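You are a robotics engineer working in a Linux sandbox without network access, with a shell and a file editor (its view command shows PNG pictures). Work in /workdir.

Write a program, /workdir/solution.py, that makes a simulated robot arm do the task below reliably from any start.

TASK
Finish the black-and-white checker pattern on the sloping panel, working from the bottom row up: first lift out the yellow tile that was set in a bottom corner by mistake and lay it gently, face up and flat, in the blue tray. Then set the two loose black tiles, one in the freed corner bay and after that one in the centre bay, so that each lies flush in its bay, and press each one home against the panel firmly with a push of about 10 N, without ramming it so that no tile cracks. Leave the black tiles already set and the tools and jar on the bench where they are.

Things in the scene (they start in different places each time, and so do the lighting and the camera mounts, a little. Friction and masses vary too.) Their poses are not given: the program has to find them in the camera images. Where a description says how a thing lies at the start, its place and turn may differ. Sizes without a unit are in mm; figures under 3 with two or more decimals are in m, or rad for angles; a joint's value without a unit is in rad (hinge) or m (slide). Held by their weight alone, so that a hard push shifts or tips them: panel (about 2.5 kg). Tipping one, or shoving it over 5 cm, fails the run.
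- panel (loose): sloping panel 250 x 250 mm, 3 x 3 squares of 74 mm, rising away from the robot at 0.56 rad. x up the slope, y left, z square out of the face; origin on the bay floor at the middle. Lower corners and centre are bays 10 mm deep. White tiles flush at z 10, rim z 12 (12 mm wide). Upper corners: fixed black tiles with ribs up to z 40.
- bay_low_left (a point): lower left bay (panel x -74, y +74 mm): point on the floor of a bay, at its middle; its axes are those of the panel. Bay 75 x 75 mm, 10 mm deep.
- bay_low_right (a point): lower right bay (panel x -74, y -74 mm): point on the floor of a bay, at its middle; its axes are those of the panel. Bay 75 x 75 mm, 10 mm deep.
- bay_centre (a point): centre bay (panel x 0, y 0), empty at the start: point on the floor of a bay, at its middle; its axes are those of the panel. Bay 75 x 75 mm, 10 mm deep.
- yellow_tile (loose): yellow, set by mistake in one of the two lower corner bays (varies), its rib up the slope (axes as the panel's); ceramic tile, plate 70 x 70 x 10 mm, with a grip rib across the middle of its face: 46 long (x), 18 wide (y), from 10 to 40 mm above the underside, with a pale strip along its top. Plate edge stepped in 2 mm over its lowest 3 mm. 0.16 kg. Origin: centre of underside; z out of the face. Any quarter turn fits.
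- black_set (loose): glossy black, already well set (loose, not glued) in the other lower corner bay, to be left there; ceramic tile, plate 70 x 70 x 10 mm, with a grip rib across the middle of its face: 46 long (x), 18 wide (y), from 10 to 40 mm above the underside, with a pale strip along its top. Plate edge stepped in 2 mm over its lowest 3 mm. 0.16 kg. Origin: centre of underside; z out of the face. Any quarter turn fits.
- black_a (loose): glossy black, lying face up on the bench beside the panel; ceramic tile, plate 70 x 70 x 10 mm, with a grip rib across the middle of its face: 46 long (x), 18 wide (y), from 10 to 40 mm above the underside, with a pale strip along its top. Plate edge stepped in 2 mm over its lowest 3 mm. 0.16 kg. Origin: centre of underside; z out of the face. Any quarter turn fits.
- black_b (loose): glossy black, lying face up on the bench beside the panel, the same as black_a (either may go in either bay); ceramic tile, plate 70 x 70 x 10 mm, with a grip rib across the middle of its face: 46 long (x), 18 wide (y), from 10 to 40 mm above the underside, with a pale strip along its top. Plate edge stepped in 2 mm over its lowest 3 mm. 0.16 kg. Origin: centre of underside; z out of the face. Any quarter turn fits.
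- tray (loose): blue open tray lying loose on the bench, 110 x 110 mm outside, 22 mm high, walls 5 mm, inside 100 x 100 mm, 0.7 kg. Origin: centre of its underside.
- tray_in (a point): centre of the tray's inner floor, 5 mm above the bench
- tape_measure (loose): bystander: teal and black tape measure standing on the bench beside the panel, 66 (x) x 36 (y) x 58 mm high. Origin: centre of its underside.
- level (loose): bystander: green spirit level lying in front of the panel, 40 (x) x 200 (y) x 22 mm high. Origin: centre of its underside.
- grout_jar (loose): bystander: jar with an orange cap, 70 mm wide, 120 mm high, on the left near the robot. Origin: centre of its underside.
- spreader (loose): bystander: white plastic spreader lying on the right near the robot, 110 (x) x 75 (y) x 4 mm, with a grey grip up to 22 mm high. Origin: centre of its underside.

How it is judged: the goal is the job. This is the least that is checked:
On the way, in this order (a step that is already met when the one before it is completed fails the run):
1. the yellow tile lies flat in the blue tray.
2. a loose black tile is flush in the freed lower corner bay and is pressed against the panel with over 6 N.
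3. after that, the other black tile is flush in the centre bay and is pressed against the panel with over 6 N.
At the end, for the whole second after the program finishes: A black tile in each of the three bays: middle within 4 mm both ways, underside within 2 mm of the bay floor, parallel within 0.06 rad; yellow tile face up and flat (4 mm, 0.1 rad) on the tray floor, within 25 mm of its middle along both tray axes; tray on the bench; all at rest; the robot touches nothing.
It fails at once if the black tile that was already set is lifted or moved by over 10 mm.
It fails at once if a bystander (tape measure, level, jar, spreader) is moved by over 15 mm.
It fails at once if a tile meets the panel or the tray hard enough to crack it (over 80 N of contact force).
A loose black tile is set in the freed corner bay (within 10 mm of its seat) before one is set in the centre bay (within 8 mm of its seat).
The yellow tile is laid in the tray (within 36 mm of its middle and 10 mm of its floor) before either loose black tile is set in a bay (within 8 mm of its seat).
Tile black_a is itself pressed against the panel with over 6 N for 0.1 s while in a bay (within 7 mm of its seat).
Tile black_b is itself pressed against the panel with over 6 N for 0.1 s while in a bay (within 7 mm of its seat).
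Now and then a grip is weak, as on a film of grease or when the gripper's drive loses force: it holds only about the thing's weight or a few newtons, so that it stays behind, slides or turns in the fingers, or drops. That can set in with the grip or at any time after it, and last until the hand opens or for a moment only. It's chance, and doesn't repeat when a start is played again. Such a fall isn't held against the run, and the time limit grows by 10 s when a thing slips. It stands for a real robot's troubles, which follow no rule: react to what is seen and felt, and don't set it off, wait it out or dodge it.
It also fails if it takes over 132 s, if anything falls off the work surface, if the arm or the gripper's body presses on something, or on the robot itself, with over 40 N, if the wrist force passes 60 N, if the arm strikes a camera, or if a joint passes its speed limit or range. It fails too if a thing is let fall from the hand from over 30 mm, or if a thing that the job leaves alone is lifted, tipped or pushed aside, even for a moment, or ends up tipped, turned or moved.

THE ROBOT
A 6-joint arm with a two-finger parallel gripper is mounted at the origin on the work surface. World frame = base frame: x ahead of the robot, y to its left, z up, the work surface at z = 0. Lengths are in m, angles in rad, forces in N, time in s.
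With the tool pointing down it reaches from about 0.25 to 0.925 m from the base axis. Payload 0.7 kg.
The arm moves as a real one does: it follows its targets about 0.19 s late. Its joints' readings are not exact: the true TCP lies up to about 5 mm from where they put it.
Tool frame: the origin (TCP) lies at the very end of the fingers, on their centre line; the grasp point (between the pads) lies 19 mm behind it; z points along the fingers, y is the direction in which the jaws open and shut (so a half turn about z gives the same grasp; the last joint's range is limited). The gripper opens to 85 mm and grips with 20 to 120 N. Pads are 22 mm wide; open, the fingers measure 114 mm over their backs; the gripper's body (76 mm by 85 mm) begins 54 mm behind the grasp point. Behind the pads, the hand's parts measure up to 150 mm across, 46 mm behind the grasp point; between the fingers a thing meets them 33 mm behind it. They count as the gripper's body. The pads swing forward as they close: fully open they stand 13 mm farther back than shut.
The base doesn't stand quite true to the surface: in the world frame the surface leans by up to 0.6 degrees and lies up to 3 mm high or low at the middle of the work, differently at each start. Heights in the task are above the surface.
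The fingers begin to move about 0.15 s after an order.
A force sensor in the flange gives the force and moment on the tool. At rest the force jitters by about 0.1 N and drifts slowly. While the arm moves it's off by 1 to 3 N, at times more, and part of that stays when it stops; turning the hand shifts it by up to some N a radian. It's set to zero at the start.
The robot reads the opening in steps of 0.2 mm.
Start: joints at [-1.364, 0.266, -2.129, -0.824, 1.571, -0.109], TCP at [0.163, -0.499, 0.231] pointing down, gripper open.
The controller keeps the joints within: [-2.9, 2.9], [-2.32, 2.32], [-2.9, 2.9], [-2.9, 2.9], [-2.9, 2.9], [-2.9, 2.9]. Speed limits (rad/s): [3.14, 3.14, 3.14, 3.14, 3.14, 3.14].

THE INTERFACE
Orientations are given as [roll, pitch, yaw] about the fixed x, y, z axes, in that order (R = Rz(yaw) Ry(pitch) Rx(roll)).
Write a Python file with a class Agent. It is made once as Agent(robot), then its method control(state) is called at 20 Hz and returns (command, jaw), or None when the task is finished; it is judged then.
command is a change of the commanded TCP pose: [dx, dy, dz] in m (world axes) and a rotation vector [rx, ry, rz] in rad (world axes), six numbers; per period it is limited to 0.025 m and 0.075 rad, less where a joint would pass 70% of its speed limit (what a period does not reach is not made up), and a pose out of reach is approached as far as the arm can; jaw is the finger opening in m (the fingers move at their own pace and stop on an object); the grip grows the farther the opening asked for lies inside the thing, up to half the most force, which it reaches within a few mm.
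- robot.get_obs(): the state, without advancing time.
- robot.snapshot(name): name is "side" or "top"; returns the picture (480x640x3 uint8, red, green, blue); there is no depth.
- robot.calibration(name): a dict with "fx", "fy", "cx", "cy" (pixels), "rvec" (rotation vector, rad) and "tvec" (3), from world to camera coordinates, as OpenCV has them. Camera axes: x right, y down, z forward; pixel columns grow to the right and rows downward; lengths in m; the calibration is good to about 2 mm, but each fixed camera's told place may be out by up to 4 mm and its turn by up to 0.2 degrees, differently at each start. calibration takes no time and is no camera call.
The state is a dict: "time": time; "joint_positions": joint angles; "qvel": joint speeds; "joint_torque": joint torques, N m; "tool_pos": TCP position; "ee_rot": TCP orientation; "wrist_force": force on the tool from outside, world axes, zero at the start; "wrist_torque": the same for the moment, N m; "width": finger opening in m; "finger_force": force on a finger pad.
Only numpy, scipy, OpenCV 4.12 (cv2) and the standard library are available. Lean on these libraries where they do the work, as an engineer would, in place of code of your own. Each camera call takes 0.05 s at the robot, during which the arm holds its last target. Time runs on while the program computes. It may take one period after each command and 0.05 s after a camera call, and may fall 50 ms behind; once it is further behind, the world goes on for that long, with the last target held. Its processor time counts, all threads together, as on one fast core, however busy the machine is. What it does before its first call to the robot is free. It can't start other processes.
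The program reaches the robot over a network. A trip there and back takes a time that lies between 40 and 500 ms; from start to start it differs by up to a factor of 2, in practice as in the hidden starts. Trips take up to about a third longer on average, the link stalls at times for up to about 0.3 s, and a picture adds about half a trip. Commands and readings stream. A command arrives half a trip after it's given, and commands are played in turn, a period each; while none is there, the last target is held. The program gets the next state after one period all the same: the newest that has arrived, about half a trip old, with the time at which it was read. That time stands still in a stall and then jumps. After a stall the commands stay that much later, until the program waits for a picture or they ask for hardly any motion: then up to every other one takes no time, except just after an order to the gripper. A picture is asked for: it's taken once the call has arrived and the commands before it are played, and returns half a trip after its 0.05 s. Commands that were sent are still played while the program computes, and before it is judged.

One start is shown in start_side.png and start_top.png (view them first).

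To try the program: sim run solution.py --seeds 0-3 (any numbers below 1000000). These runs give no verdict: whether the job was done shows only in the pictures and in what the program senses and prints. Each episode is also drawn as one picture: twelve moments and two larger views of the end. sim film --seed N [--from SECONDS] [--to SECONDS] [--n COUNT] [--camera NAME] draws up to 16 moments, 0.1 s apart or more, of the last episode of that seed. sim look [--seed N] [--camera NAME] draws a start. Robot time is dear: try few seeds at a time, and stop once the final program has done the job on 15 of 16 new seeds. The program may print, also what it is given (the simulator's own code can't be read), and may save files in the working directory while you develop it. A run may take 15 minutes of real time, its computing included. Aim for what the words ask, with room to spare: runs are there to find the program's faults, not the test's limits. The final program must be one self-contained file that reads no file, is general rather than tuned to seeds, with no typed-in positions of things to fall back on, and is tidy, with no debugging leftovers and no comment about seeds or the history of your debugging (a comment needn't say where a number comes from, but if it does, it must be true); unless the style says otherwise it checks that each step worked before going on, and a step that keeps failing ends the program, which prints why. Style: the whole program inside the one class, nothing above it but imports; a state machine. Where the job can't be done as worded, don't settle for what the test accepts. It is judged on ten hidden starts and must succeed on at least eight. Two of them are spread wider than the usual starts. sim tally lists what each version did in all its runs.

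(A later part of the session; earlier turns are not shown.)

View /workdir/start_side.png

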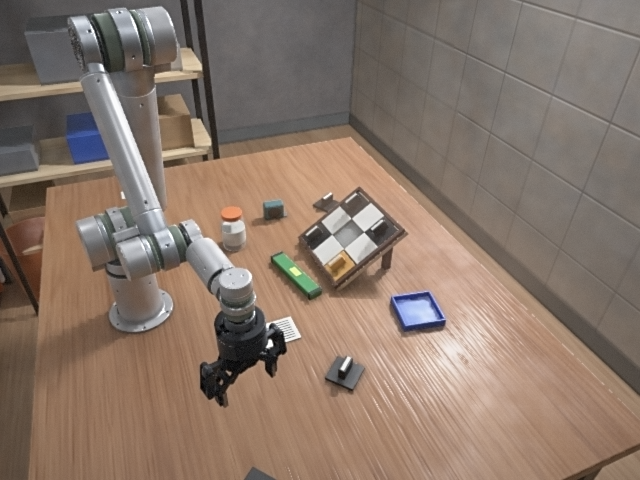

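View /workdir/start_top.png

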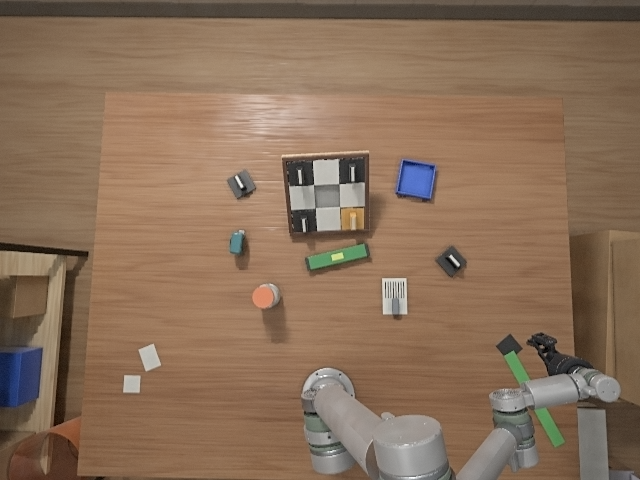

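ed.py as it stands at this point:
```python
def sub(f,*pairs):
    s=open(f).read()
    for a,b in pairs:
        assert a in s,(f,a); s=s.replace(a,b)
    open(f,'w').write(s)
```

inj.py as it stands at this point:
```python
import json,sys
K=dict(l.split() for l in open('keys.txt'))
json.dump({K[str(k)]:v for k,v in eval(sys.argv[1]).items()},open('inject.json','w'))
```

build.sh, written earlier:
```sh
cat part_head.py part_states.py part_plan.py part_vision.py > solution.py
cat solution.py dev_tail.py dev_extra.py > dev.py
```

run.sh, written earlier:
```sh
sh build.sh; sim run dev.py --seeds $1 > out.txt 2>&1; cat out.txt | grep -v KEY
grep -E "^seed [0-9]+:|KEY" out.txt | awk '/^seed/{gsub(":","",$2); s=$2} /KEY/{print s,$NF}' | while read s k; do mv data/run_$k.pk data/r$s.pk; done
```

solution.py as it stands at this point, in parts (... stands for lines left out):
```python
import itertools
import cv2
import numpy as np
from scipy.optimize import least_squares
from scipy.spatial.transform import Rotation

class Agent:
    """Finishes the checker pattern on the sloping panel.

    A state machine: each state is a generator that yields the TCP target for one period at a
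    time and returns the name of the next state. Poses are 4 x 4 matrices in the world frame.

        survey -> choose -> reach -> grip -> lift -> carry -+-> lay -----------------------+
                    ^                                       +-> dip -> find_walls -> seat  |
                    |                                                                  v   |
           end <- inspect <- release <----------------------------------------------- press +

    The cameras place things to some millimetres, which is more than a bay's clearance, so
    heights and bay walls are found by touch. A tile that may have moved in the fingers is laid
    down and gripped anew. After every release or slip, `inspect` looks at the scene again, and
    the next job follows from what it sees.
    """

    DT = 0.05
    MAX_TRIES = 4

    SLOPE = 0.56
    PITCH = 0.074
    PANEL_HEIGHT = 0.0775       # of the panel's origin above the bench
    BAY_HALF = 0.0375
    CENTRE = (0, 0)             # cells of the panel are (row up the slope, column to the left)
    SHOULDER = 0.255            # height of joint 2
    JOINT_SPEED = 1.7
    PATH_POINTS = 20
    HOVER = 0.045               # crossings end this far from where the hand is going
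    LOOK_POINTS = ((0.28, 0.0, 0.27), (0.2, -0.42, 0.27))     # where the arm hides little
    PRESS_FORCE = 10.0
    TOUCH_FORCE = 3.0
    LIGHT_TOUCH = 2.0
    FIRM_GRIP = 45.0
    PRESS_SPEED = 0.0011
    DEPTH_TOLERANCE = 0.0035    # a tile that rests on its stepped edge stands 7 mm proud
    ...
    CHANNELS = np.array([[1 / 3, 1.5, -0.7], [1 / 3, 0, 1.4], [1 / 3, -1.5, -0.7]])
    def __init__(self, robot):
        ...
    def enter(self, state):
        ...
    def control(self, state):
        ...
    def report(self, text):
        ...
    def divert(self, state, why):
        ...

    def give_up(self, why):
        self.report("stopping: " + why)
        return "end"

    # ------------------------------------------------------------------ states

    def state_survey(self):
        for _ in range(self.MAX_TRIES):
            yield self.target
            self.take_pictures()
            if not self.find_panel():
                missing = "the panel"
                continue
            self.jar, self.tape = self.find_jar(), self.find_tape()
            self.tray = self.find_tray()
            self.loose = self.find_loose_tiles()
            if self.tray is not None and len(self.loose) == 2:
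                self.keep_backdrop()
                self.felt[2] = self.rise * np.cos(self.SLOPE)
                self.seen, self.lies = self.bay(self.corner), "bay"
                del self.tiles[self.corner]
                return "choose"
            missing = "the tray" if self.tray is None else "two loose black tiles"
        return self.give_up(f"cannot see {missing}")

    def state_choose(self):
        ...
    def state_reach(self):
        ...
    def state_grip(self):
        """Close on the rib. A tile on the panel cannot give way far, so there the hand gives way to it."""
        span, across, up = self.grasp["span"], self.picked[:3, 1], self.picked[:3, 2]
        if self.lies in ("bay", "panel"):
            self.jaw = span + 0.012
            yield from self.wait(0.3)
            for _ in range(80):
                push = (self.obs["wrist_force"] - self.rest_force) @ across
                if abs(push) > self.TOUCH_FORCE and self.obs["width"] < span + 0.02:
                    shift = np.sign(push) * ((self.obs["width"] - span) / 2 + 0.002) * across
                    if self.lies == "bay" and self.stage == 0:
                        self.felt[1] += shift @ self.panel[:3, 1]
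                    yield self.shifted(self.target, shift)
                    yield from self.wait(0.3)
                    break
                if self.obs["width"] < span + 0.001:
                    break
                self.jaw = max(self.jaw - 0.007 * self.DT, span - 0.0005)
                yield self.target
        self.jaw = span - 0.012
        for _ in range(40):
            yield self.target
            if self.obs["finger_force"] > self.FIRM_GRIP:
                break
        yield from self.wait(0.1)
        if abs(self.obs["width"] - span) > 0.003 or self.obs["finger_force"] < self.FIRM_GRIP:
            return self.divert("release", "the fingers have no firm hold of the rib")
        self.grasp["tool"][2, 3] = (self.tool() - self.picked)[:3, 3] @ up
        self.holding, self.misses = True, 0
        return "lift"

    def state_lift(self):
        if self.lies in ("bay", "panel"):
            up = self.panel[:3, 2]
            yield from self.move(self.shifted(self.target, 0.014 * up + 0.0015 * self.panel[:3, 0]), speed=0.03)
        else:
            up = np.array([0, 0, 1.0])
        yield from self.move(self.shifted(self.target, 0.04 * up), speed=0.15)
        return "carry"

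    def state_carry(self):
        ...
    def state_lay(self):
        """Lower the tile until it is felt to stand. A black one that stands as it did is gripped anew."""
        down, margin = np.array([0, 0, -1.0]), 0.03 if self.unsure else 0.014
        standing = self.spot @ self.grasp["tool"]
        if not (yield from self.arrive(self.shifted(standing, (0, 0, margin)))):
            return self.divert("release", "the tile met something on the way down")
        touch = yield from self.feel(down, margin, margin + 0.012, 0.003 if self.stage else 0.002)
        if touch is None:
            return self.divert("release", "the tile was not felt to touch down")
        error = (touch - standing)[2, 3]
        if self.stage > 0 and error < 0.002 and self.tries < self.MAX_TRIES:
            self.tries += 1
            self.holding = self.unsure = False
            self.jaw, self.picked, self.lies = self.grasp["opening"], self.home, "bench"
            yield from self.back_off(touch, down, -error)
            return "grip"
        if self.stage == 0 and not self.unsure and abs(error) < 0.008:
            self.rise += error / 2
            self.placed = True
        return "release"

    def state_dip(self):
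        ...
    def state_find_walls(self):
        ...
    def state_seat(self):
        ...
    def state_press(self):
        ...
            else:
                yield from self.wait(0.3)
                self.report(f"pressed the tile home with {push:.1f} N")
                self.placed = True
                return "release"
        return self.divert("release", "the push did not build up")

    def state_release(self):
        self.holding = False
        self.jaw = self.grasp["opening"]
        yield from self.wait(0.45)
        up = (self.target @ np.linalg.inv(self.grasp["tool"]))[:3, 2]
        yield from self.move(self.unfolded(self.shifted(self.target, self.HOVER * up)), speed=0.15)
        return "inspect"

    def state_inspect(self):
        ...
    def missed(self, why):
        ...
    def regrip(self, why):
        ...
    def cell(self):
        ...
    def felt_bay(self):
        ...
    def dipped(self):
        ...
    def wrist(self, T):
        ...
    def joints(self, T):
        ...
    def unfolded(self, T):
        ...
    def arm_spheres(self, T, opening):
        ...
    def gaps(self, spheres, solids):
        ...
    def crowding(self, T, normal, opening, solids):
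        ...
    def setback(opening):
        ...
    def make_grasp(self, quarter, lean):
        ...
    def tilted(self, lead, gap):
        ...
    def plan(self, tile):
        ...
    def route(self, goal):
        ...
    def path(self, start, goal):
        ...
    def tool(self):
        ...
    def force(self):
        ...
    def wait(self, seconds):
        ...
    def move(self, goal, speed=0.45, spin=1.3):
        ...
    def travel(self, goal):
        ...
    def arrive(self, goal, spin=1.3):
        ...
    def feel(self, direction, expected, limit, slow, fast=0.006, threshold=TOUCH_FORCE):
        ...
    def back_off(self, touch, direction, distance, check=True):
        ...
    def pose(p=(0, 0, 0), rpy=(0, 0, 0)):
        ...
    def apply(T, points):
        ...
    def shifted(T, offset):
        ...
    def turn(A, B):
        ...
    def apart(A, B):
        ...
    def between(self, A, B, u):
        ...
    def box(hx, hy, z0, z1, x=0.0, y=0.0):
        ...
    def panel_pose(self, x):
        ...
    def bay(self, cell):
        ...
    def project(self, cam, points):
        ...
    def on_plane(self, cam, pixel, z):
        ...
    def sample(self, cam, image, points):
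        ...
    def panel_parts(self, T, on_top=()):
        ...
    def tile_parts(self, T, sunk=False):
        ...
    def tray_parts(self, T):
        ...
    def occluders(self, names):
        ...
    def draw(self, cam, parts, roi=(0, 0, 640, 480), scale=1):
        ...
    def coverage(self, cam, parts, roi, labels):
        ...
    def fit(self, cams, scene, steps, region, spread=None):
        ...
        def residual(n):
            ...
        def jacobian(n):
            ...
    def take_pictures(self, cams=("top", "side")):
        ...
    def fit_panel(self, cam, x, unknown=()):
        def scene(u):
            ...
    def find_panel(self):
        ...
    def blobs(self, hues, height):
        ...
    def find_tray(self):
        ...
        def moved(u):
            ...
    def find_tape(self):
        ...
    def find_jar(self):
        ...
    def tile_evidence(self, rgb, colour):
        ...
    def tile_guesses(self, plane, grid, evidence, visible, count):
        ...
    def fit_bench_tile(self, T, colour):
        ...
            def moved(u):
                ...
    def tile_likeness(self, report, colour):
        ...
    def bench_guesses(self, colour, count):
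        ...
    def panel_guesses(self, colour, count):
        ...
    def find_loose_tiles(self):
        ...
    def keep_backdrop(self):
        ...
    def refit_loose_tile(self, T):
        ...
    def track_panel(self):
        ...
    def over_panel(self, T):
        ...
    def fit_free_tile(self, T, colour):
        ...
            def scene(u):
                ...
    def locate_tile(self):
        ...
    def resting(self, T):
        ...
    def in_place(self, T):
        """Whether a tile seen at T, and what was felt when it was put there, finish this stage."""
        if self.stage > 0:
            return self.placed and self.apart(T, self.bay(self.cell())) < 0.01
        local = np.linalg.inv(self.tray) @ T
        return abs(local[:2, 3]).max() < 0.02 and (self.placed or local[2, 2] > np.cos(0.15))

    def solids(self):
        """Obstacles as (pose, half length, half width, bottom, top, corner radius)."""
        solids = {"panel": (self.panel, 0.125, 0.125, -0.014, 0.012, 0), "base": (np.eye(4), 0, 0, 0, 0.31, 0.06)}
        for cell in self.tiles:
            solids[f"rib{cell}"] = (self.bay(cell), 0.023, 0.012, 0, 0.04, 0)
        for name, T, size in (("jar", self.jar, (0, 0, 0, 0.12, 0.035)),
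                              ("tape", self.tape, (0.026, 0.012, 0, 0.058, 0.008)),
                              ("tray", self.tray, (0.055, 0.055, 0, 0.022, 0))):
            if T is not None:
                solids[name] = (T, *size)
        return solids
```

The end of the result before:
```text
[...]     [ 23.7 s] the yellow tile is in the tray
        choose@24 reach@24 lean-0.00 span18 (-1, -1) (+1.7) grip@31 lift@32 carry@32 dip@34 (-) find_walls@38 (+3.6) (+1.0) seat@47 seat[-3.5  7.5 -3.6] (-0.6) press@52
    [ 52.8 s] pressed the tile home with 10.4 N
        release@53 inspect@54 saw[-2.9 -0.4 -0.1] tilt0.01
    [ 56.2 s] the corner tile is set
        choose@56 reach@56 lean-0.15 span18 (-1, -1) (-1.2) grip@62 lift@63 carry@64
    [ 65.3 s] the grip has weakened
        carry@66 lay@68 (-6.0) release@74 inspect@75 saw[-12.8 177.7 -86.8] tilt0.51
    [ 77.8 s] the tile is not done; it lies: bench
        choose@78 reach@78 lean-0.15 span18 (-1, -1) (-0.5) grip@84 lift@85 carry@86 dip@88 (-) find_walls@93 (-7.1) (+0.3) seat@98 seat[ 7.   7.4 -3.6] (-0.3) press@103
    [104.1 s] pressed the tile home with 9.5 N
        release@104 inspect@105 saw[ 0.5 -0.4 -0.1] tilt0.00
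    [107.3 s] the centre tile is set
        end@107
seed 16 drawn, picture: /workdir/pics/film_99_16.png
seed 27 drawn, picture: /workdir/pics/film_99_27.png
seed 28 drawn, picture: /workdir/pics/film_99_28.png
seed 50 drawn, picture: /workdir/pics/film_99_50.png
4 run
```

```bash
cd /workdir; python3 - <<'E'
from ed import sub
sub('part_head.py',("MAX_TRIES = 4","MAX_TRIES = 6"),
('''        survey -> choose -> reach -> grip -> lift -> carry -+-> lay -----------------------+
                    ^                                       +-> dip -> find_walls -> seat  |
                    |                                                                  v   |
           end <- inspect <- release <----------------------------------------------- press +
''','''        at the start:  survey
        yellow tile:   choose, reach, grip, lift, carry, lay, release, inspect
        black tiles:   choose, reach, grip, lift, carry, dip, find_walls, seat, press, release, inspect
'''))
sub('part_states.py',('''        if not (yield from self.arrive(self.shifted(standing, (0, 0, margin)))):
            return self.divert("release", "the tile met something on the way down")
''','''        yield from self.arrive(self.shifted(standing, (0, 0, margin)))
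'''),
('''        if self.lies in ("bay", "panel"):
            up = self.panel[:3, 2]
            yield from self.move(self.shifted(self.target, 0.014 * up + 0.0015 * self.panel[:3, 0]), speed=0.03)
        else:
            up = np.array([0, 0, 1.0])
        yield from self.move(self.shifted(self.target, 0.04 * up), speed=0.15)
''','''        """Raise the tile; out of a bay slowly, and away from the lower wall that it leans on."""
        up, height = np.array([0, 0, 1.0]), self.HOVER
        if self.lies in ("bay", "panel"):
            up, height = self.panel[:3, 2], self.HOVER - 0.014
            yield from self.move(self.shifted(self.target, 0.014 * up + 0.0015 * self.panel[:3, 0]), speed=0.03)
        yield from self.move(self.shifted(self.target, height * up), speed=0.15)
'''),
('''    def state_survey(self):
''','''    def state_survey(self):
        """Find everything while the arm is still out of the way."""
'''),
('''    def state_release(self):
''','''    def state_release(self):
        """Open the fingers and draw them off the rib."""
'''))
sub('part_vision.py',("local[2, 2] > np.cos(0.15))","local[2, 2] > np.cos(0.18))"),
('''        for cell in self.tiles:
            solids[f"rib{cell}"] = (self.bay(cell), 0.023, 0.012, 0, 0.04, 0)''','''        for cell, kind in self.tiles.items():
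            solids[f"rib{cell}"] = (self.bay(cell), 0.023, 0.023 if kind == "crosswise" else 0.012, 0, 0.04, 0)'''))
sub('dev_extra.py',("        return g\n","        if s.inj and s.inj.get('lean') and lean!=s.inj['lean']: g['cost']+=5\n        return g\n"))
E
sh build.sh; cat solution.py | sed -n 1,560p; awk 'length>120' solution.py
```

```bash
cd /workdir; python3 inj.py "{23:dict(stage=9,state='lift',t=.1,kind='weak',lean=.45),18:dict(stage=2,state='dip',t=.05,kind='off',d=[0,-.008])}"; sh run.sh 18,23 | cut -c1-250
```

```text
import itertools

import cv2
import numpy as np
from scipy.optimize import least_squares
from scipy.spatial.transform import Rotation


class Agent:
    """Finishes the checker pattern on the sloping panel.

    A state machine: each state is a generator that yields the TCP target for one period at a
    time and returns the name of the next state. Poses are 4 x 4 matrices in the world frame.

        at the start:  survey
        yellow tile:   choose, reach, grip, lift, carry, lay, release, inspect
        black tiles:   choose, reach, grip, lift, carry, dip, find_walls, seat, press, release, inspect

    The cameras place things to some millimetres, which is more than a bay's clearance, so
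    heights and bay walls are found by touch. A tile that may have moved in the fingers is laid
    down and gripped anew. After every release or slip, `inspect` looks at the scene again, and
    the next job follows from what it sees.
    """

    DT = 0.05
    MAX_TRIES = 6

    SLOPE = 0.56
    PITCH = 0.074
    PANEL_HEIGHT = 0.0775       # of the panel's origin above the bench
    BAY_HALF = 0.0375
    CENTRE = (0, 0)             # cells of the panel are (row up the slope, column to the left)

    SHOULDER = 0.255            # height of joint 2
    JOINT_SPEED = 1.7
    PATH_POINTS = 20
    HOVER = 0.045               # crossings end this far from where the hand is going
    LOOK_POINTS = ((0.28, 0.0, 0.27), (0.2, -0.42, 0.27))     # where the arm hides little

    PRESS_FORCE = 10.0
    TOUCH_FORCE = 3.0
    LIGHT_TOUCH = 2.0
    FIRM_GRIP = 45.0
    PRESS_SPEED = 0.0011
    DEPTH_TOLERANCE = 0.0035    # a tile that rests on its stepped edge stands 7 mm proud

    # Labels for drawing models, and the brightness and colour channels in which they are compared.
    (BENCH, RIM, WHITE, FLOOR, BLACK, BLACK_RIB, YELLOW, YELLOW_RIB, PALE,
     TRAY, PLATE, RIB, STRIP, HIDDEN) = range(14)
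    CHANNELS = np.array([[1 / 3, 1.5, -0.7], [1 / 3, 0, 1.4], [1 / 3, -1.5, -0.7]])

    def __init__(self, robot):
        self.robot = robot
        self.cams, self.pictures = {}, {}
        self.backdrop = {}              # the first pictures, with the loose tiles painted out
        self.side_agrees = False        # whether the side camera could be matched to the top one
        for name in ("top", "side"):
            c = robot.calibration(name)
            R, t = Rotation.from_rotvec(c["rvec"]).as_matrix(), np.ravel(c["tvec"])
            K = np.array([[c["fx"], 0, c["cx"]], [0, c["fy"], c["cy"]], [0, 0, 1]])
            self.cams[name] = {"P": K @ np.c_[R, t], "eye": -R.T @ t, "shift": np.zeros(2)}

        self.obs = robot.get_obs()
        self.stale = 0                  # periods for which no new reading has come
        self.forces = [self.obs["wrist_force"]]
        self.rest_force = self.force()  # the reading with nothing touched
        self.target = self.tool()
        self.jaw = 0.044

        self.panel = self.panel_x = self.jar = self.tape = self.tray = None
        self.corner = None              # the cell that the yellow tile is taken from
        self.tiles = {}                 # the panel's cells that have a ribbed tile which stays
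        self.loose = []                 # black tiles waiting on the bench
        self.rise = 0.0                 # height of the bench as the arm feels it
        self.felt = np.zeros(3)         # where the arm feels the panel, from where it is seen; panel axes

        self.stage = 0                  # 0: yellow tile, 1: corner bay, 2: centre bay
        self.tries = 0
        self.seen = None                # this stage's tile as last seen, once one is chosen
        self.lies = None                # how it lies: "bay", "panel", "bench" or "askew"
        self.home = None                # a free place on the bench for it
        self.grasp = self.goal = None
        self.picked = self.spot = None  # where it is taken from, and laid down, as the arm feels them
        self.lead = self.gap = None     # the corner that enters the bay first, and its distance from the walls
        self.seat = None                # the bay as found from its walls
        self.misses = 0
        self.holding = False
        self.unsure = False             # the tile may have moved in the fingers
        self.placed = False             # it was felt to arrive and, in a bay, was pressed home
        self.enter("survey")

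    def enter(self, state):
        self.state = state
        self.routine = None if state == "end" else getattr(self, "state_" + state)()

    def control(self, state):
        self.stale = self.stale + 1 if state["time"] == self.obs["time"] else 0
        self.obs = state
        self.forces = self.forces[-4:] + [state["wrist_force"]]
        if self.holding and state["width"] < self.grasp["span"] - 0.005:
            self.enter(self.divert("release", "the tile slipped out of the fingers"))
        elif self.holding and not self.unsure and state["finger_force"] < self.FIRM_GRIP:
            self.report("the grip has weakened")
            self.unsure = True
        while self.routine is not None:
            try:
                target = next(self.routine)
            except StopIteration as finished:
                self.enter(finished.value)
                continue
            command = np.r_[(target - self.target)[:3, 3], self.turn(self.target, target)]
            self.target = target
            return command, self.jaw
        return None

    def report(self, text):
        print(f"[{self.obs['time']:5.1f} s] {text}")

    def divert(self, state, why):
        self.report(why)
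        return state

    def give_up(self, why):
        self.report("stopping: " + why)
        return "end"

    # ------------------------------------------------------------------ states

    def state_survey(self):
        """Find everything while the arm is still out of the way."""
        for _ in range(self.MAX_TRIES):
            yield self.target
            self.take_pictures()
            if not self.find_panel():
                missing = "the panel"
                continue
            self.jar, self.tape = self.find_jar(), self.find_tape()
            self.tray = self.find_tray()
            self.loose = self.find_loose_tiles()
            if self.tray is not None and len(self.loose) == 2:
                self.keep_backdrop()
                self.felt[2] = self.rise * np.cos(self.SLOPE)
                self.seen, self.lies = self.bay(self.corner), "bay"
                del self.tiles[self.corner]
                return "choose"
            missing = "the tray" if self.tray is None else "two loose black tiles"
        return self.give_up(f"cannot see {missing}")

    def state_choose(self):
        """Pick this stage's tile and the way to take it."""
        yield self.target
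        self.tries += 1
        if self.tries > self.MAX_TRIES:
            return self.give_up(f"the tile is not in its place after {self.MAX_TRIES} tries")
        tiles = self.loose if self.seen is None else [self.seen]
        (cost, self.grasp, self.goal, self.lead), tile = min(((self.plan(T), T) for T in tiles),
                                                             key=lambda choice: choice[0][0])
        if cost > 15:
            return self.give_up("there is no room for the hand to move the tile")
        if self.seen is None:
            self.seen, self.lies = tile, "bench"
            self.loose = [T for T in self.loose if T is not tile]
        self.unsure = self.placed = False
        return "reach"

    def state_reach(self):
        """Straddle the rib and feel for the plate with the fingertips."""
        correction = self.panel[:3, :3] @ self.felt if self.lies in ("bay", "panel") else (0, 0, self.rise)
        tile = self.shifted(self.seen, correction) @ self.grasp["frame"]
        up, grip = tile[:3, 2], tile @ self.grasp["tool"]
        self.jaw = self.grasp["opening"]
        slack = self.setback(self.jaw) - self.setback(self.grasp["span"]) + 0.0012
        on_plate = self.shifted(grip, -slack * up)
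        margin = 0.009 if self.lies in ("bay", "bench") else 0.034
        only_press = self.stage > 0 and self.lies == "bay"

        yield from self.travel(self.shifted(grip, self.HOVER * up))
        if not (yield from self.arrive(self.shifted(on_plate, margin * up))):
            return self.divert("release", "the hand did not get to the tile")
        touch = yield from self.feel(-up, margin, margin + 0.012, self.PRESS_SPEED if only_press else 0.003)
        if touch is None:
            return self.divert("release", "the fingertips found no tile")
        error = (touch - on_plate)[:3, 3] @ up
        if only_press and error < self.DEPTH_TOLERANCE:
            return "press"
        if self.lies == "bench":
            self.rise += error / 2
            self.home = self.shifted(tile, error * up)
        elif self.lies == "bay" and self.stage == 0:
            self.felt[2] += error
            self.rise += error / 2
        self.picked = self.shifted(tile, error * up)
        yield from self.back_off(touch, -up, slack, check=self.lies != "bench")
        return "grip"

    def state_grip(self):
        """Close on the rib. A tile on the panel cannot give way far, so there the hand gives way to it."""
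        span, across, up = self.grasp["span"], self.picked[:3, 1], self.picked[:3, 2]
        if self.lies in ("bay", "panel"):
            self.jaw = span + 0.012
            yield from self.wait(0.3)
            for _ in range(80):
                push = (self.obs["wrist_force"] - self.rest_force) @ across
                if abs(push) > self.TOUCH_FORCE and self.obs["width"] < span + 0.02:
                    shift = np.sign(push) * ((self.obs["width"] - span) / 2 + 0.002) * across
                    if self.lies == "bay" and self.stage == 0:
                        self.felt[1] += shift @ self.panel[:3, 1]
                    yield self.shifted(self.target, shift)
                    yield from self.wait(0.3)
                    break
                if self.obs["width"] < span + 0.001:
                    break
                self.jaw = max(self.jaw - 0.007 * self.DT, span - 0.0005)
                yield self.target
        self.jaw = span - 0.012
        for _ in range(40):
            yield self.target
            if self.obs["finger_force"] > self.FIRM_GRIP:
                break
        yield from self.wait(0.1)
        if abs(self.obs["width"] - span) > 0.003 or self.obs["finger_force"] < self.FIRM_GRIP:
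            return self.divert("release", "the fingers have no firm hold of the rib")
        self.grasp["tool"][2, 3] = (self.tool() - self.picked)[:3, 3] @ up
        self.holding, self.misses = True, 0
        return "lift"

    def state_lift(self):
        """Raise the tile; out of a bay slowly, and away from the lower wall that it leans on."""
        up, height = np.array([0, 0, 1.0]), self.HOVER
        if self.lies in ("bay", "panel"):
            up, height = self.panel[:3, 2], self.HOVER - 0.014
            yield from self.move(self.shifted(self.target, 0.014 * up + 0.0015 * self.panel[:3, 0]), speed=0.03)
        yield from self.move(self.shifted(self.target, height * up), speed=0.15)
        return "carry"

    def state_carry(self):
        """Take the tile to above its goal, or a black one that sits badly in the fingers to the bench."""
        if self.stage == 0 or self.unsure:
            self.spot = self.shifted(self.goal, (0, 0, self.rise)) if self.stage == 0 else self.home
            yield from self.travel(self.shifted(self.spot, (0, 0, self.HOVER)) @ self.grasp["tool"])
            return "lay"
        self.gap = np.array([0.01, 0.005])
        hover = self.shifted(self.dipped(), self.HOVER * self.panel[:3, 2])
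        for T in (*self.route(hover), hover):
            yield from self.move(T)
            if self.unsure:
                return "carry"
        return "dip"

    def state_lay(self):
        """Lower the tile until it is felt to stand. A black one that stands as it did is gripped anew."""
        down, margin = np.array([0, 0, -1.0]), 0.03 if self.unsure else 0.014
        standing = self.spot @ self.grasp["tool"]
        yield from self.arrive(self.shifted(standing, (0, 0, margin)))
        touch = yield from self.feel(down, margin, margin + 0.012, 0.003 if self.stage else 0.002)
        if touch is None:
            return self.divert("release", "the tile was not felt to touch down")
        error = (touch - standing)[2, 3]
        if self.stage > 0 and error < 0.002 and self.tries < self.MAX_TRIES:
            self.tries += 1
            self.holding = self.unsure = False
            self.jaw, self.picked, self.lies = self.grasp["opening"], self.home, "bench"
            yield from self.back_off(touch, down, -error)
            return "grip"
        if self.stage == 0 and not self.unsure and abs(error) < 0.008:
            self.rise += error / 2
            self.placed = True
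        return "release"

    def state_dip(self):
        """Lower one corner of the tilted tile into the bay, well clear of the walls next to it."""
        up, margin = self.panel[:3, 2], 0.014
        self.lies = "panel"
        if not (yield from self.arrive(self.shifted(self.dipped(), margin * up))) or self.unsure:
            return self.regrip("the tile is not safely held above the bay")
        touch = yield from self.feel(-up, margin, margin, 0.006, threshold=self.LIGHT_TOUCH)
        if touch is None:
            return "find_walls"
        yield from self.back_off(touch, -up, 0.005)
        self.gap = self.gap + (0.005, 0.003)
        return self.missed("the tile's corner did not go into the bay")

    def state_find_walls(self):
        """Feel for the two walls next to the dipped corner, which gives the middle of the bay."""
        self.seat, dipped = self.felt_bay(), self.dipped()
        for axis in (0, 1):
            way, gap = self.lead[axis] * self.panel[:3, axis], self.gap[axis]
            touch = yield from self.feel(way, gap, gap + (0.011, 0.008)[axis], 0.003, 0.004, self.LIGHT_TOUCH)
            if touch is None:
                return self.regrip("a wall of the bay was not felt")
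            deepest = yield from self.back_off(touch, way, 0.003)
            # The deepest point allows for the panel giving way; half a millimetre of it is flex.
            self.seat = self.shifted(self.seat, (deepest - dipped[:3, 3] @ way - gap - 0.0005) * way)
        return "seat"

    def state_seat(self):
        """Level the tile in the middle of the bay and lower it to the floor."""
        up, margin = self.panel[:3, 2], 0.007
        flush = self.seat @ self.grasp["tool"]
        if not (yield from self.arrive(self.shifted(flush, margin * up), spin=0.45)):
            return self.missed("the tile caught while it was levelled")
        touch = yield from self.feel(-up, margin, margin + 0.007, self.PRESS_SPEED, 0.004, self.LIGHT_TOUCH)
        if touch is None:
            return self.divert("release", "the floor of the bay was not felt")
        height = (touch - flush)[:3, 3] @ up
        if height < self.DEPTH_TOLERANCE:
            if not self.unsure:
                self.felt[1] = (self.seat - self.bay(self.cell()))[:3, 3] @ self.panel[:3, 1]
            return "press"
        if self.unsure or self.misses:
            return self.divert("release", f"the tile stopped {1000 * height:.0f} mm early; letting it settle")
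        yield from self.back_off(touch, -up, 0.004)
        return self.missed(f"the tile stopped {1000 * height:.0f} mm above the floor of the bay")

    def state_press(self):
        """Raise the push in small steps to the wanted force and hold it. The joints' friction keeps
        a push from being eased, so one that is too hard is let off and made again."""
        up, again = self.panel[:3, 2], True
        for _ in range(8):
            yield from self.wait(0.8)
            push = (self.force() - self.rest_force) @ up
            if push < self.PRESS_FORCE - 1.2:
                yield self.shifted(self.target, -min((self.PRESS_FORCE - push) / 7000, 0.0008) * up)
            elif push > self.PRESS_FORCE + 3 and again:
                again = False
                yield from self.back_off(self.tool(), -up, 0.002)
                yield from self.arrive(self.target)
                yield from self.feel(-up, 0, 0.005, self.PRESS_SPEED, threshold=self.LIGHT_TOUCH)
            else:
                yield from self.wait(0.3)
                self.report(f"pressed the tile home with {push:.1f} N")
                self.placed = True
                return "release"
        return self.divert("release", "the push did not build up")

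    def state_release(self):
        """Open the fingers and draw them off the rib."""
        self.holding = False
        self.jaw = self.grasp["opening"]
        yield from self.wait(0.45)
        up = (self.target @ np.linalg.inv(self.grasp["tool"]))[:3, 2]
        yield from self.move(self.unfolded(self.shifted(self.target, self.HOVER * up)), speed=0.15)
        return "inspect"

    def state_inspect(self):
        """Look where the tile is: go on to the next one, or try this one again."""
        for point in self.LOOK_POINTS:
            yield from self.travel(self.pose(point, (np.pi, 0, np.arctan2(point[1], point[0]))))
            yield from self.wait(0.1)
            self.take_pictures(("top", "side") if self.side_agrees and not self.placed else ("top",))
            self.obs = self.robot.get_obs()
            if np.linalg.norm((self.tool() - self.target)[:3, 3]) > 0.005 and abs(self.obs["qvel"]).max() < 0.01:
                self.target = self.tool()
            self.track_panel()
            tile = self.locate_tile()
            if tile is not None or self.placed:
                break
        if tile is None and not self.placed:
            return self.give_up("the tile is nowhere to be seen face up")
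        if tile is None:
            self.report("the tile is hard to see, but it was felt to arrive")
        else:
            self.seen, self.lies = self.resting(tile)
            if not self.in_place(tile):
                return self.divert("choose", f"the tile is not done; it lies: {self.lies}")
        self.report(("the yellow tile is in the tray", "the corner tile is set", "the centre tile is set")[self.stage])
        if self.stage > 0:
            self.tiles[self.cell()] = "crosswise" if abs(self.seen[:3, 0] @ self.panel[:3, 0]) < 0.7 else "black"
        self.loose = [self.refit_loose_tile(T) for T in self.loose]
        self.stage, self.tries, self.seen = self.stage + 1, 0, None
        return "choose" if self.stage < 3 else "end"

    def missed(self, why):
        """After a failed entry into the bay: feel for it once more, then start over with a new grip."""
        self.misses += 1
        return self.regrip(why) if self.misses > 1 else self.divert("dip", why)

    def regrip(self, why):
        self.unsure = True
        return self.divert("lift", why)

    def cell(self):
        return self.CENTRE if self.stage == 2 else self.corner

    def felt_bay(self):
        return self.bay(self.cell()) @ self.pose(self.felt)

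    def dipped(self):
        return self.felt_bay() @ self.tilted(self.lead, self.gap) @ self.grasp["tool"]

    # ------------------------------------------------------------------ planning

    def wrist(self, T):
        """For a TCP pose: the wrist's centre, the centre and axis of joint 4, and the link between them."""
        centre = T[:3, 3] - 0.216 * T[:3, 2]
        q1 = np.arctan2(centre[1], centre[0]) - np.arcsin(0.057 / max(np.hypot(*centre[:2]), 0.06))
        left = np.array([-np.sin(q1), np.cos(q1), 0])
        link = np.cross(T[:3, 2], left)
        link /= np.linalg.norm(link)
        return centre, centre - 0.167 * link, left, link

    def joints(self, T):
        _, joint4, left, link = self.wrist(T)
        out = np.array([left[1], -left[0], 0])
        r, h = joint4 @ out, joint4[2] - self.SHOULDER
        upper, fore = 0.4606, 0.3438
        bend = np.arccos(np.clip((r * r + h * h - upper ** 2 - fore ** 2) / (2 * upper * fore), -1, 1))
        q2 = np.arctan2(r, h) - np.arctan2(fore * np.sin(bend), upper + fore * np.cos(bend))
        return np.array([np.arctan2(out[1], out[0]), q2, -bend, np.arctan2(link @ out, link[2]) - q2 - bend,
                         np.arccos(-T[:3, 2] @ left),
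                         np.arctan2(np.cross(link, T[:3, 0]) @ T[:3, 2], link @ T[:3, 0])])

    def unfolded(self, T):
        """T, moved away from the base as far as it takes to keep the elbow within its range."""
        _, joint4, left, _ = self.wrist(T)
        out = np.array([left[1], -left[0], 0])
        least = np.sqrt(max(0.165 ** 2 - (joint4[2] - self.SHOULDER) ** 2, 0))
        return self.shifted(T, max(least - joint4 @ out, 0) * out)

    def arm_spheres(self, T, opening):
        """Spheres (x, y, z, radius) that cover the hand and the wrist; the first four are the pads."""
        w = opening / 2
        fingers = [(0, s * y, z, r) for y, z, r in (
            (w + 0.002, -0.012, 0.012), (w + 0.004, -0.033, 0.012), (w + 0.014, -0.052, 0.017),
            (w / 2 + 0.036, -0.072, 0.018), (w / 4 + 0.048, -0.092, 0.019)) for s in (-1, 1)]
        hand = np.array(fingers + [(0, 0, -0.105, 0.043), (0, 0, -0.135, 0.045), (0, 0, -0.16, 0.045),
                                   (0, 0, -0.19, 0.03), (0, 0, -0.22, 0.03)])
        hand[:, :3] = self.apply(T, hand[:, :3])
        centre, joint4, left, link = self.wrist(T)
        return np.vstack([hand, [(*(centre - d * link), 0.03) for d in (0.04, 0.08, 0.12)],
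                          [(*(joint4 - d * left), 0.037) for d in (0, 0.025, 0.05, 0.075)]])

    def gaps(self, spheres, solids):
        """Distance from each sphere to the nearest solid."""
        gaps = []
        for T, hx, hy, z0, z1, r in solids:
            p = (spheres[:, :3] - T[:3, 3]) @ T[:3, :3]
            q = abs(p[:, :2]) - (hx, hy)
            side = np.linalg.norm(np.maximum(q, 0), axis=1) + np.minimum(q.max(1), 0) - r
            up = np.maximum(p[:, 2] - z1, z0 - p[:, 2])
            gaps.append(np.hypot(np.maximum(side, 0), np.maximum(up, 0)) + np.minimum(np.maximum(side, up), 0))
        return np.min(gaps, 0) - spheres[:, 3]

    def crowding(self, T, normal, opening, solids):
        """Cost of the hand coming down along `normal` to T: grows as it comes close to anything."""
        hover = self.shifted(T, self.HOVER * normal)
        q = np.array([self.joints(T), self.joints(hover)])
        if abs(q[:, 5]).max() > 1.9:
            return np.inf
        spheres = self.arm_spheres(T, opening)[4:]
        gap = self.gaps(np.vstack([spheres + (*(d * normal), 0) for d in (0, 0.025, 0.05, 0.075)]), solids).min()
        strain = max(abs(q[:, 2:4]).max() - 2.8, abs(q[:, 1]).max() - 2.22, 0.3 - abs(q[:, 2]).min(), 0)
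        return (max(0.018 - gap, 0) / 0.008) ** 2 + 100 * strain + 0.1 * abs(q[0, 5])

    @staticmethod
    def setback(opening):
        """How far the fingertips stand behind the TCP at an opening."""
        return 0.057 * (0.995 - np.sqrt(1 - (opening / 0.114 - 0.099) ** 2))

    def make_grasp(self, quarter, lean):
        """A grasp of the rib with the fingertips just clear of the plate.

        "frame" is the tile's frame turned so that the jaws close along its y; "tool" is the TCP
        in that frame, leaning about y.
        """
        span, opening = (0.046, 0.062) if quarter % 2 else (0.018, 0.044)
        reach = (0.0138 - 0.011 * abs(np.sin(lean))) / np.cos(lean) + self.setback(span)
        tool = self.pose((0, 0, 0.025), (np.pi, lean, 0)) @ self.pose((0, 0, reach))
        return {"frame": self.pose(rpy=(0, 0, quarter * np.pi / 2)), "tool": tool, "span": span,
                "opening": opening, "cost": 2.5 * (quarter % 2) + 4 * abs(lean)}

    def tilted(self, lead, gap):
        """A tile in the bay's frame, tilted so that one corner dips in, `gap` from the walls it faces."""
        T = np.eye(4)
        T[:3, :3] = Rotation.from_rotvec((-0.14 * lead[1], 0.18 * lead[0], 0)).as_matrix()
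        T[2, 3] = 0.0035 - self.apply(T, (0.033 * lead[0], 0.033 * lead[1], 0))[2]
        corner = self.apply(T, (0.035 * lead[0], 0.035 * lead[1], 0.007))
        T[:2, 3] = np.array(lead) * (self.BAY_HALF - np.array(gap)) - corner[:2]
        return T

    def plan(self, tile):
        """The roomiest way to take a tile to this stage's goal: (cost, grasp, where it is put, lead)."""
        solids = list(self.solids().values())
        solids += [(T, 0.023, 0.012, 0, 0.04, 0) for T in self.loose if T is not tile]
        if self.stage == 0:
            goals = [(self.tray @ self.pose((0, 0, 0.005), (0, 0, k * np.pi / 2)), None) for k in range(4)]
        else:
            goals = [(self.bay(self.cell()), (way, self.corner[1])) for way in (-1, 1)]
        plans = []
        for quarter, lean in itertools.product(range(4), (0, -0.15, 0.15, -0.3, 0.3, 0.45)):
            grasp = self.make_grasp(quarter, lean)
            cost = grasp["cost"] + self.crowding(tile @ grasp["frame"] @ grasp["tool"], tile[:3, 2],
                                                 grasp["opening"], solids)
            if np.isinf(cost):
                continue
            for goal, lead in goals:
                poses = [goal] + ([goal @ self.tilted(lead, (0.01, 0.005))] if lead else [])
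                there = max(self.crowding(T @ grasp["tool"], goal[:3, 2], grasp["opening"], solids) for T in poses)
                plans.append((cost + there + (0.7 if lead and lead[0] > 0 else 0), grasp, goal, lead))
        return min(plans, key=lambda plan: plan[0], default=(np.inf, None, None, None))

    def route(self, goal):
        """Via poses for the lowest crossing to above the goal that clears everything on the bench."""
        if np.linalg.norm((goal - self.target)[:2, 3]) < 0.02:
            return []
        solids = self.solids().values()
        plate = np.mgrid[-0.03:0.031:0.03, -0.03:0.031:0.03, 0.005:0.006].reshape(3, -1).T
        lowest = 0.19 if self.jar is None or self.tape is None else 0.09
        for height in np.arange(lowest, 0.3, 0.02):
            ends = [self.unfolded(self.shifted(T, (0, 0, max(height - T[2, 3], 0)))) for T in (self.target, goal)]
            spheres = []
            for T in self.path(*ends):
                spheres.append(self.arm_spheres(T, self.jaw))
                if self.holding:
                    spheres.append(np.c_[self.apply(T @ np.linalg.inv(self.grasp["tool"]), plate), [0.008] * 9])
            gaps = self.gaps(np.vstack(spheres), solids).reshape(self.PATH_POINTS, -1).min(1)
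            if gaps.min() > 0.02 and gaps[2:-2].min() > 0.03:
                break
        return ends

    def path(self, start, goal):
        inner = np.linspace(0, 1, self.PATH_POINTS)[1:-1]
        return [start] + [self.unfolded(self.between(start, goal, u)) for u in inner] + [goal]

    # ------------------------------------------------------------------ moving and feeling

    def tool(self):
        return self.pose(self.obs["tool_pos"], self.obs["ee_rot"])

    def force(self):
        return np.mean(self.forces, 0)

    def wait(self, seconds):
        for _ in range(round(seconds / self.DT)):
            yield self.target

    def move(self, goal, speed=0.45, spin=1.3):
        """A move that starts and ends smoothly, within these peak speeds and those of the joints."""
        distance = np.linalg.norm((goal - self.target)[:3, 3])
        angle = np.linalg.norm(self.turn(self.target, goal))
        if distance + angle < 1e-4:
            return
        poses = self.path(self.target, goal) if distance > 0.06 else [self.target, goal]
        clock = np.cumsum([0] + [
            max(np.linalg.norm((B - A)[:3, 3]) / speed, np.linalg.norm(self.turn(A, B)) / spin,
                abs(self.joints(B) - self.joints(A)).max() / self.JOINT_SPEED)
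            for A, B in zip(poses, poses[1:])])
        gentle = 2.5 if self.holding and self.unsure else 1.5
        count = int(np.ceil(max(1.5 * clock[-1], gentle * np.sqrt(distance)) / self.DT))
        for u in np.arange(1, count + 1) / count:
            place = np.interp(u * u * (3 - 2 * u) * clock[-1], clock, np.arange(len(poses)))
            i = min(int(place), len(poses) - 2)
            yield self.between(poses[i], poses[i + 1], place - i)

    def travel(self, goal):
        for T in (*self.route(goal), goal):
            yield from self.move(T)

    def arrive(self, goal, spin=1.3):
        """Move at a moderate speed and wait for the readings to show the arm there; False if they don't."""
```

```text
seed 18: ran (124.53 s, 1.23 s of it while the program computed)
  peaks (forces smoothed over 0.04 s; joint_speed as a share of its limit): {'wrist_N': 15.51, 'joint_speed': 0.53}
  printed:
        survey@0
        choose@0 reach@2 lean0.15 span18 None (-0.3) grip@8 lift@11 carry@13 lay@15 (+1.6) release@21 inspect@22 saw[-2.4 -0.6 -0.1] tilt0.00
    [ 24.0 s] the yellow tile is in the tray
        choose@24 reach@24 lean0.15 span18 (1, -1) (-0.7) grip@30 lift@31 carry@31 dip@33 (-) find_walls@37 (+0.3) (+0.2) seat@44 seat[ 1.4 -0.2  1.4] (+0.6) press@51
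    [ 51.8 s] pressed the tile home with 10.0 N
        release@52 inspect@53 saw[-0.6 -0.3  0. ] tilt0.01
    [ 55.2 s] the corner tile is set
        choose@55 reach@55 lean0.15 span18 (-1, -1) (-2.1) grip@61 lift@62 carry@62 dip@65
    [ 64.9 s] INJECT {'stage': 2, 'state': 'dip', 't': 0.05, 'kind': 'off', 'd': [0, -0.008]}
        (-) find_walls@69 (-3.9) (-)
    [ 74.0 s] a wall of the bay was not felt
        lift@74 carry@75 lay@78 (+0.0) grip@87 lift@88
    [ 88.3 s] the grip has weakened
        carry@89 lay@89
    [ 89.0 s] the tile slipped out of the fingers
        release@89 inspect@90 saw[  48.4  390.8 -119.6] tilt0.53
    [ 92.7 s] the tile is not done; it lies: bench
        choose@93 reach@93 lean0.15 span18 (-1, -1) (-1.0) grip@99 lift@100 carry@101 dip@103 (-) find_walls@107 (-3.8) (+0.8) seat@114 seat[ 3.8 -0.9  1.4] (-0.5) press@119
    [120.0 s] pressed the tile home with 8.9 N
        release@120 inspect@121 saw[-1.7 -0.5 -0.2] tilt0.01
    [123.0 s] the centre tile is set
        end@123
seed 23: ran (91.13 s, 1.13 s of it while the program computed)
  peaks (forces smoothed over 0.04 s; joint_speed as a share of its limit): {'wrist_N': 17.62, 'joint_speed': 0.52}
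  printed:
        survey@0
        choose@0 reach@2 lean0.45 span18 None (-1.9) grip@8 lift@12 carry@13 lay@15 (+1.4) release@21 inspect@22 saw[ 1.7 -0.3  0. ] tilt0.01
    [ 24.8 s] the yellow tile is in the tray
        choose@25 reach@25 lean0.45 span18 (-1, -1) (-1.8) grip@30 lift@31 carry@32 dip@34 (-) find_walls@38 (-2.8) (+0.9) seat@45 seat[2.9 1.9 2.6] (-0.1) press@51
    [ 51.9 s] pressed the tile home with 12.1 N
        release@52 inspect@53 saw[-1.5 -0.3  0. ] tilt0.00
    [ 54.7 s] the corner tile is set
        choose@55 reach@55 lean0.45 span18 (-1, -1) (-2.2) grip@61 lift@62 carry@62 dip@65 (-) find_walls@69 (-2.1) (+0.6) seat@76 seat[2.1 1.4 2.6] (-0.4) press@81 (+1.9)
    [ 86.9 s] pressed the tile home with 15.5 N
        release@87 inspect@88 saw[-1.8 -0.8 -0.1] tilt0.01
    [ 89.5 s] the centre tile is set
        end@90
seed 18 drawn, picture: /workdir/pics/film_101_18.png
seed 23 drawn, picture: /workdir/pics/film_101_23.png
2 run
```

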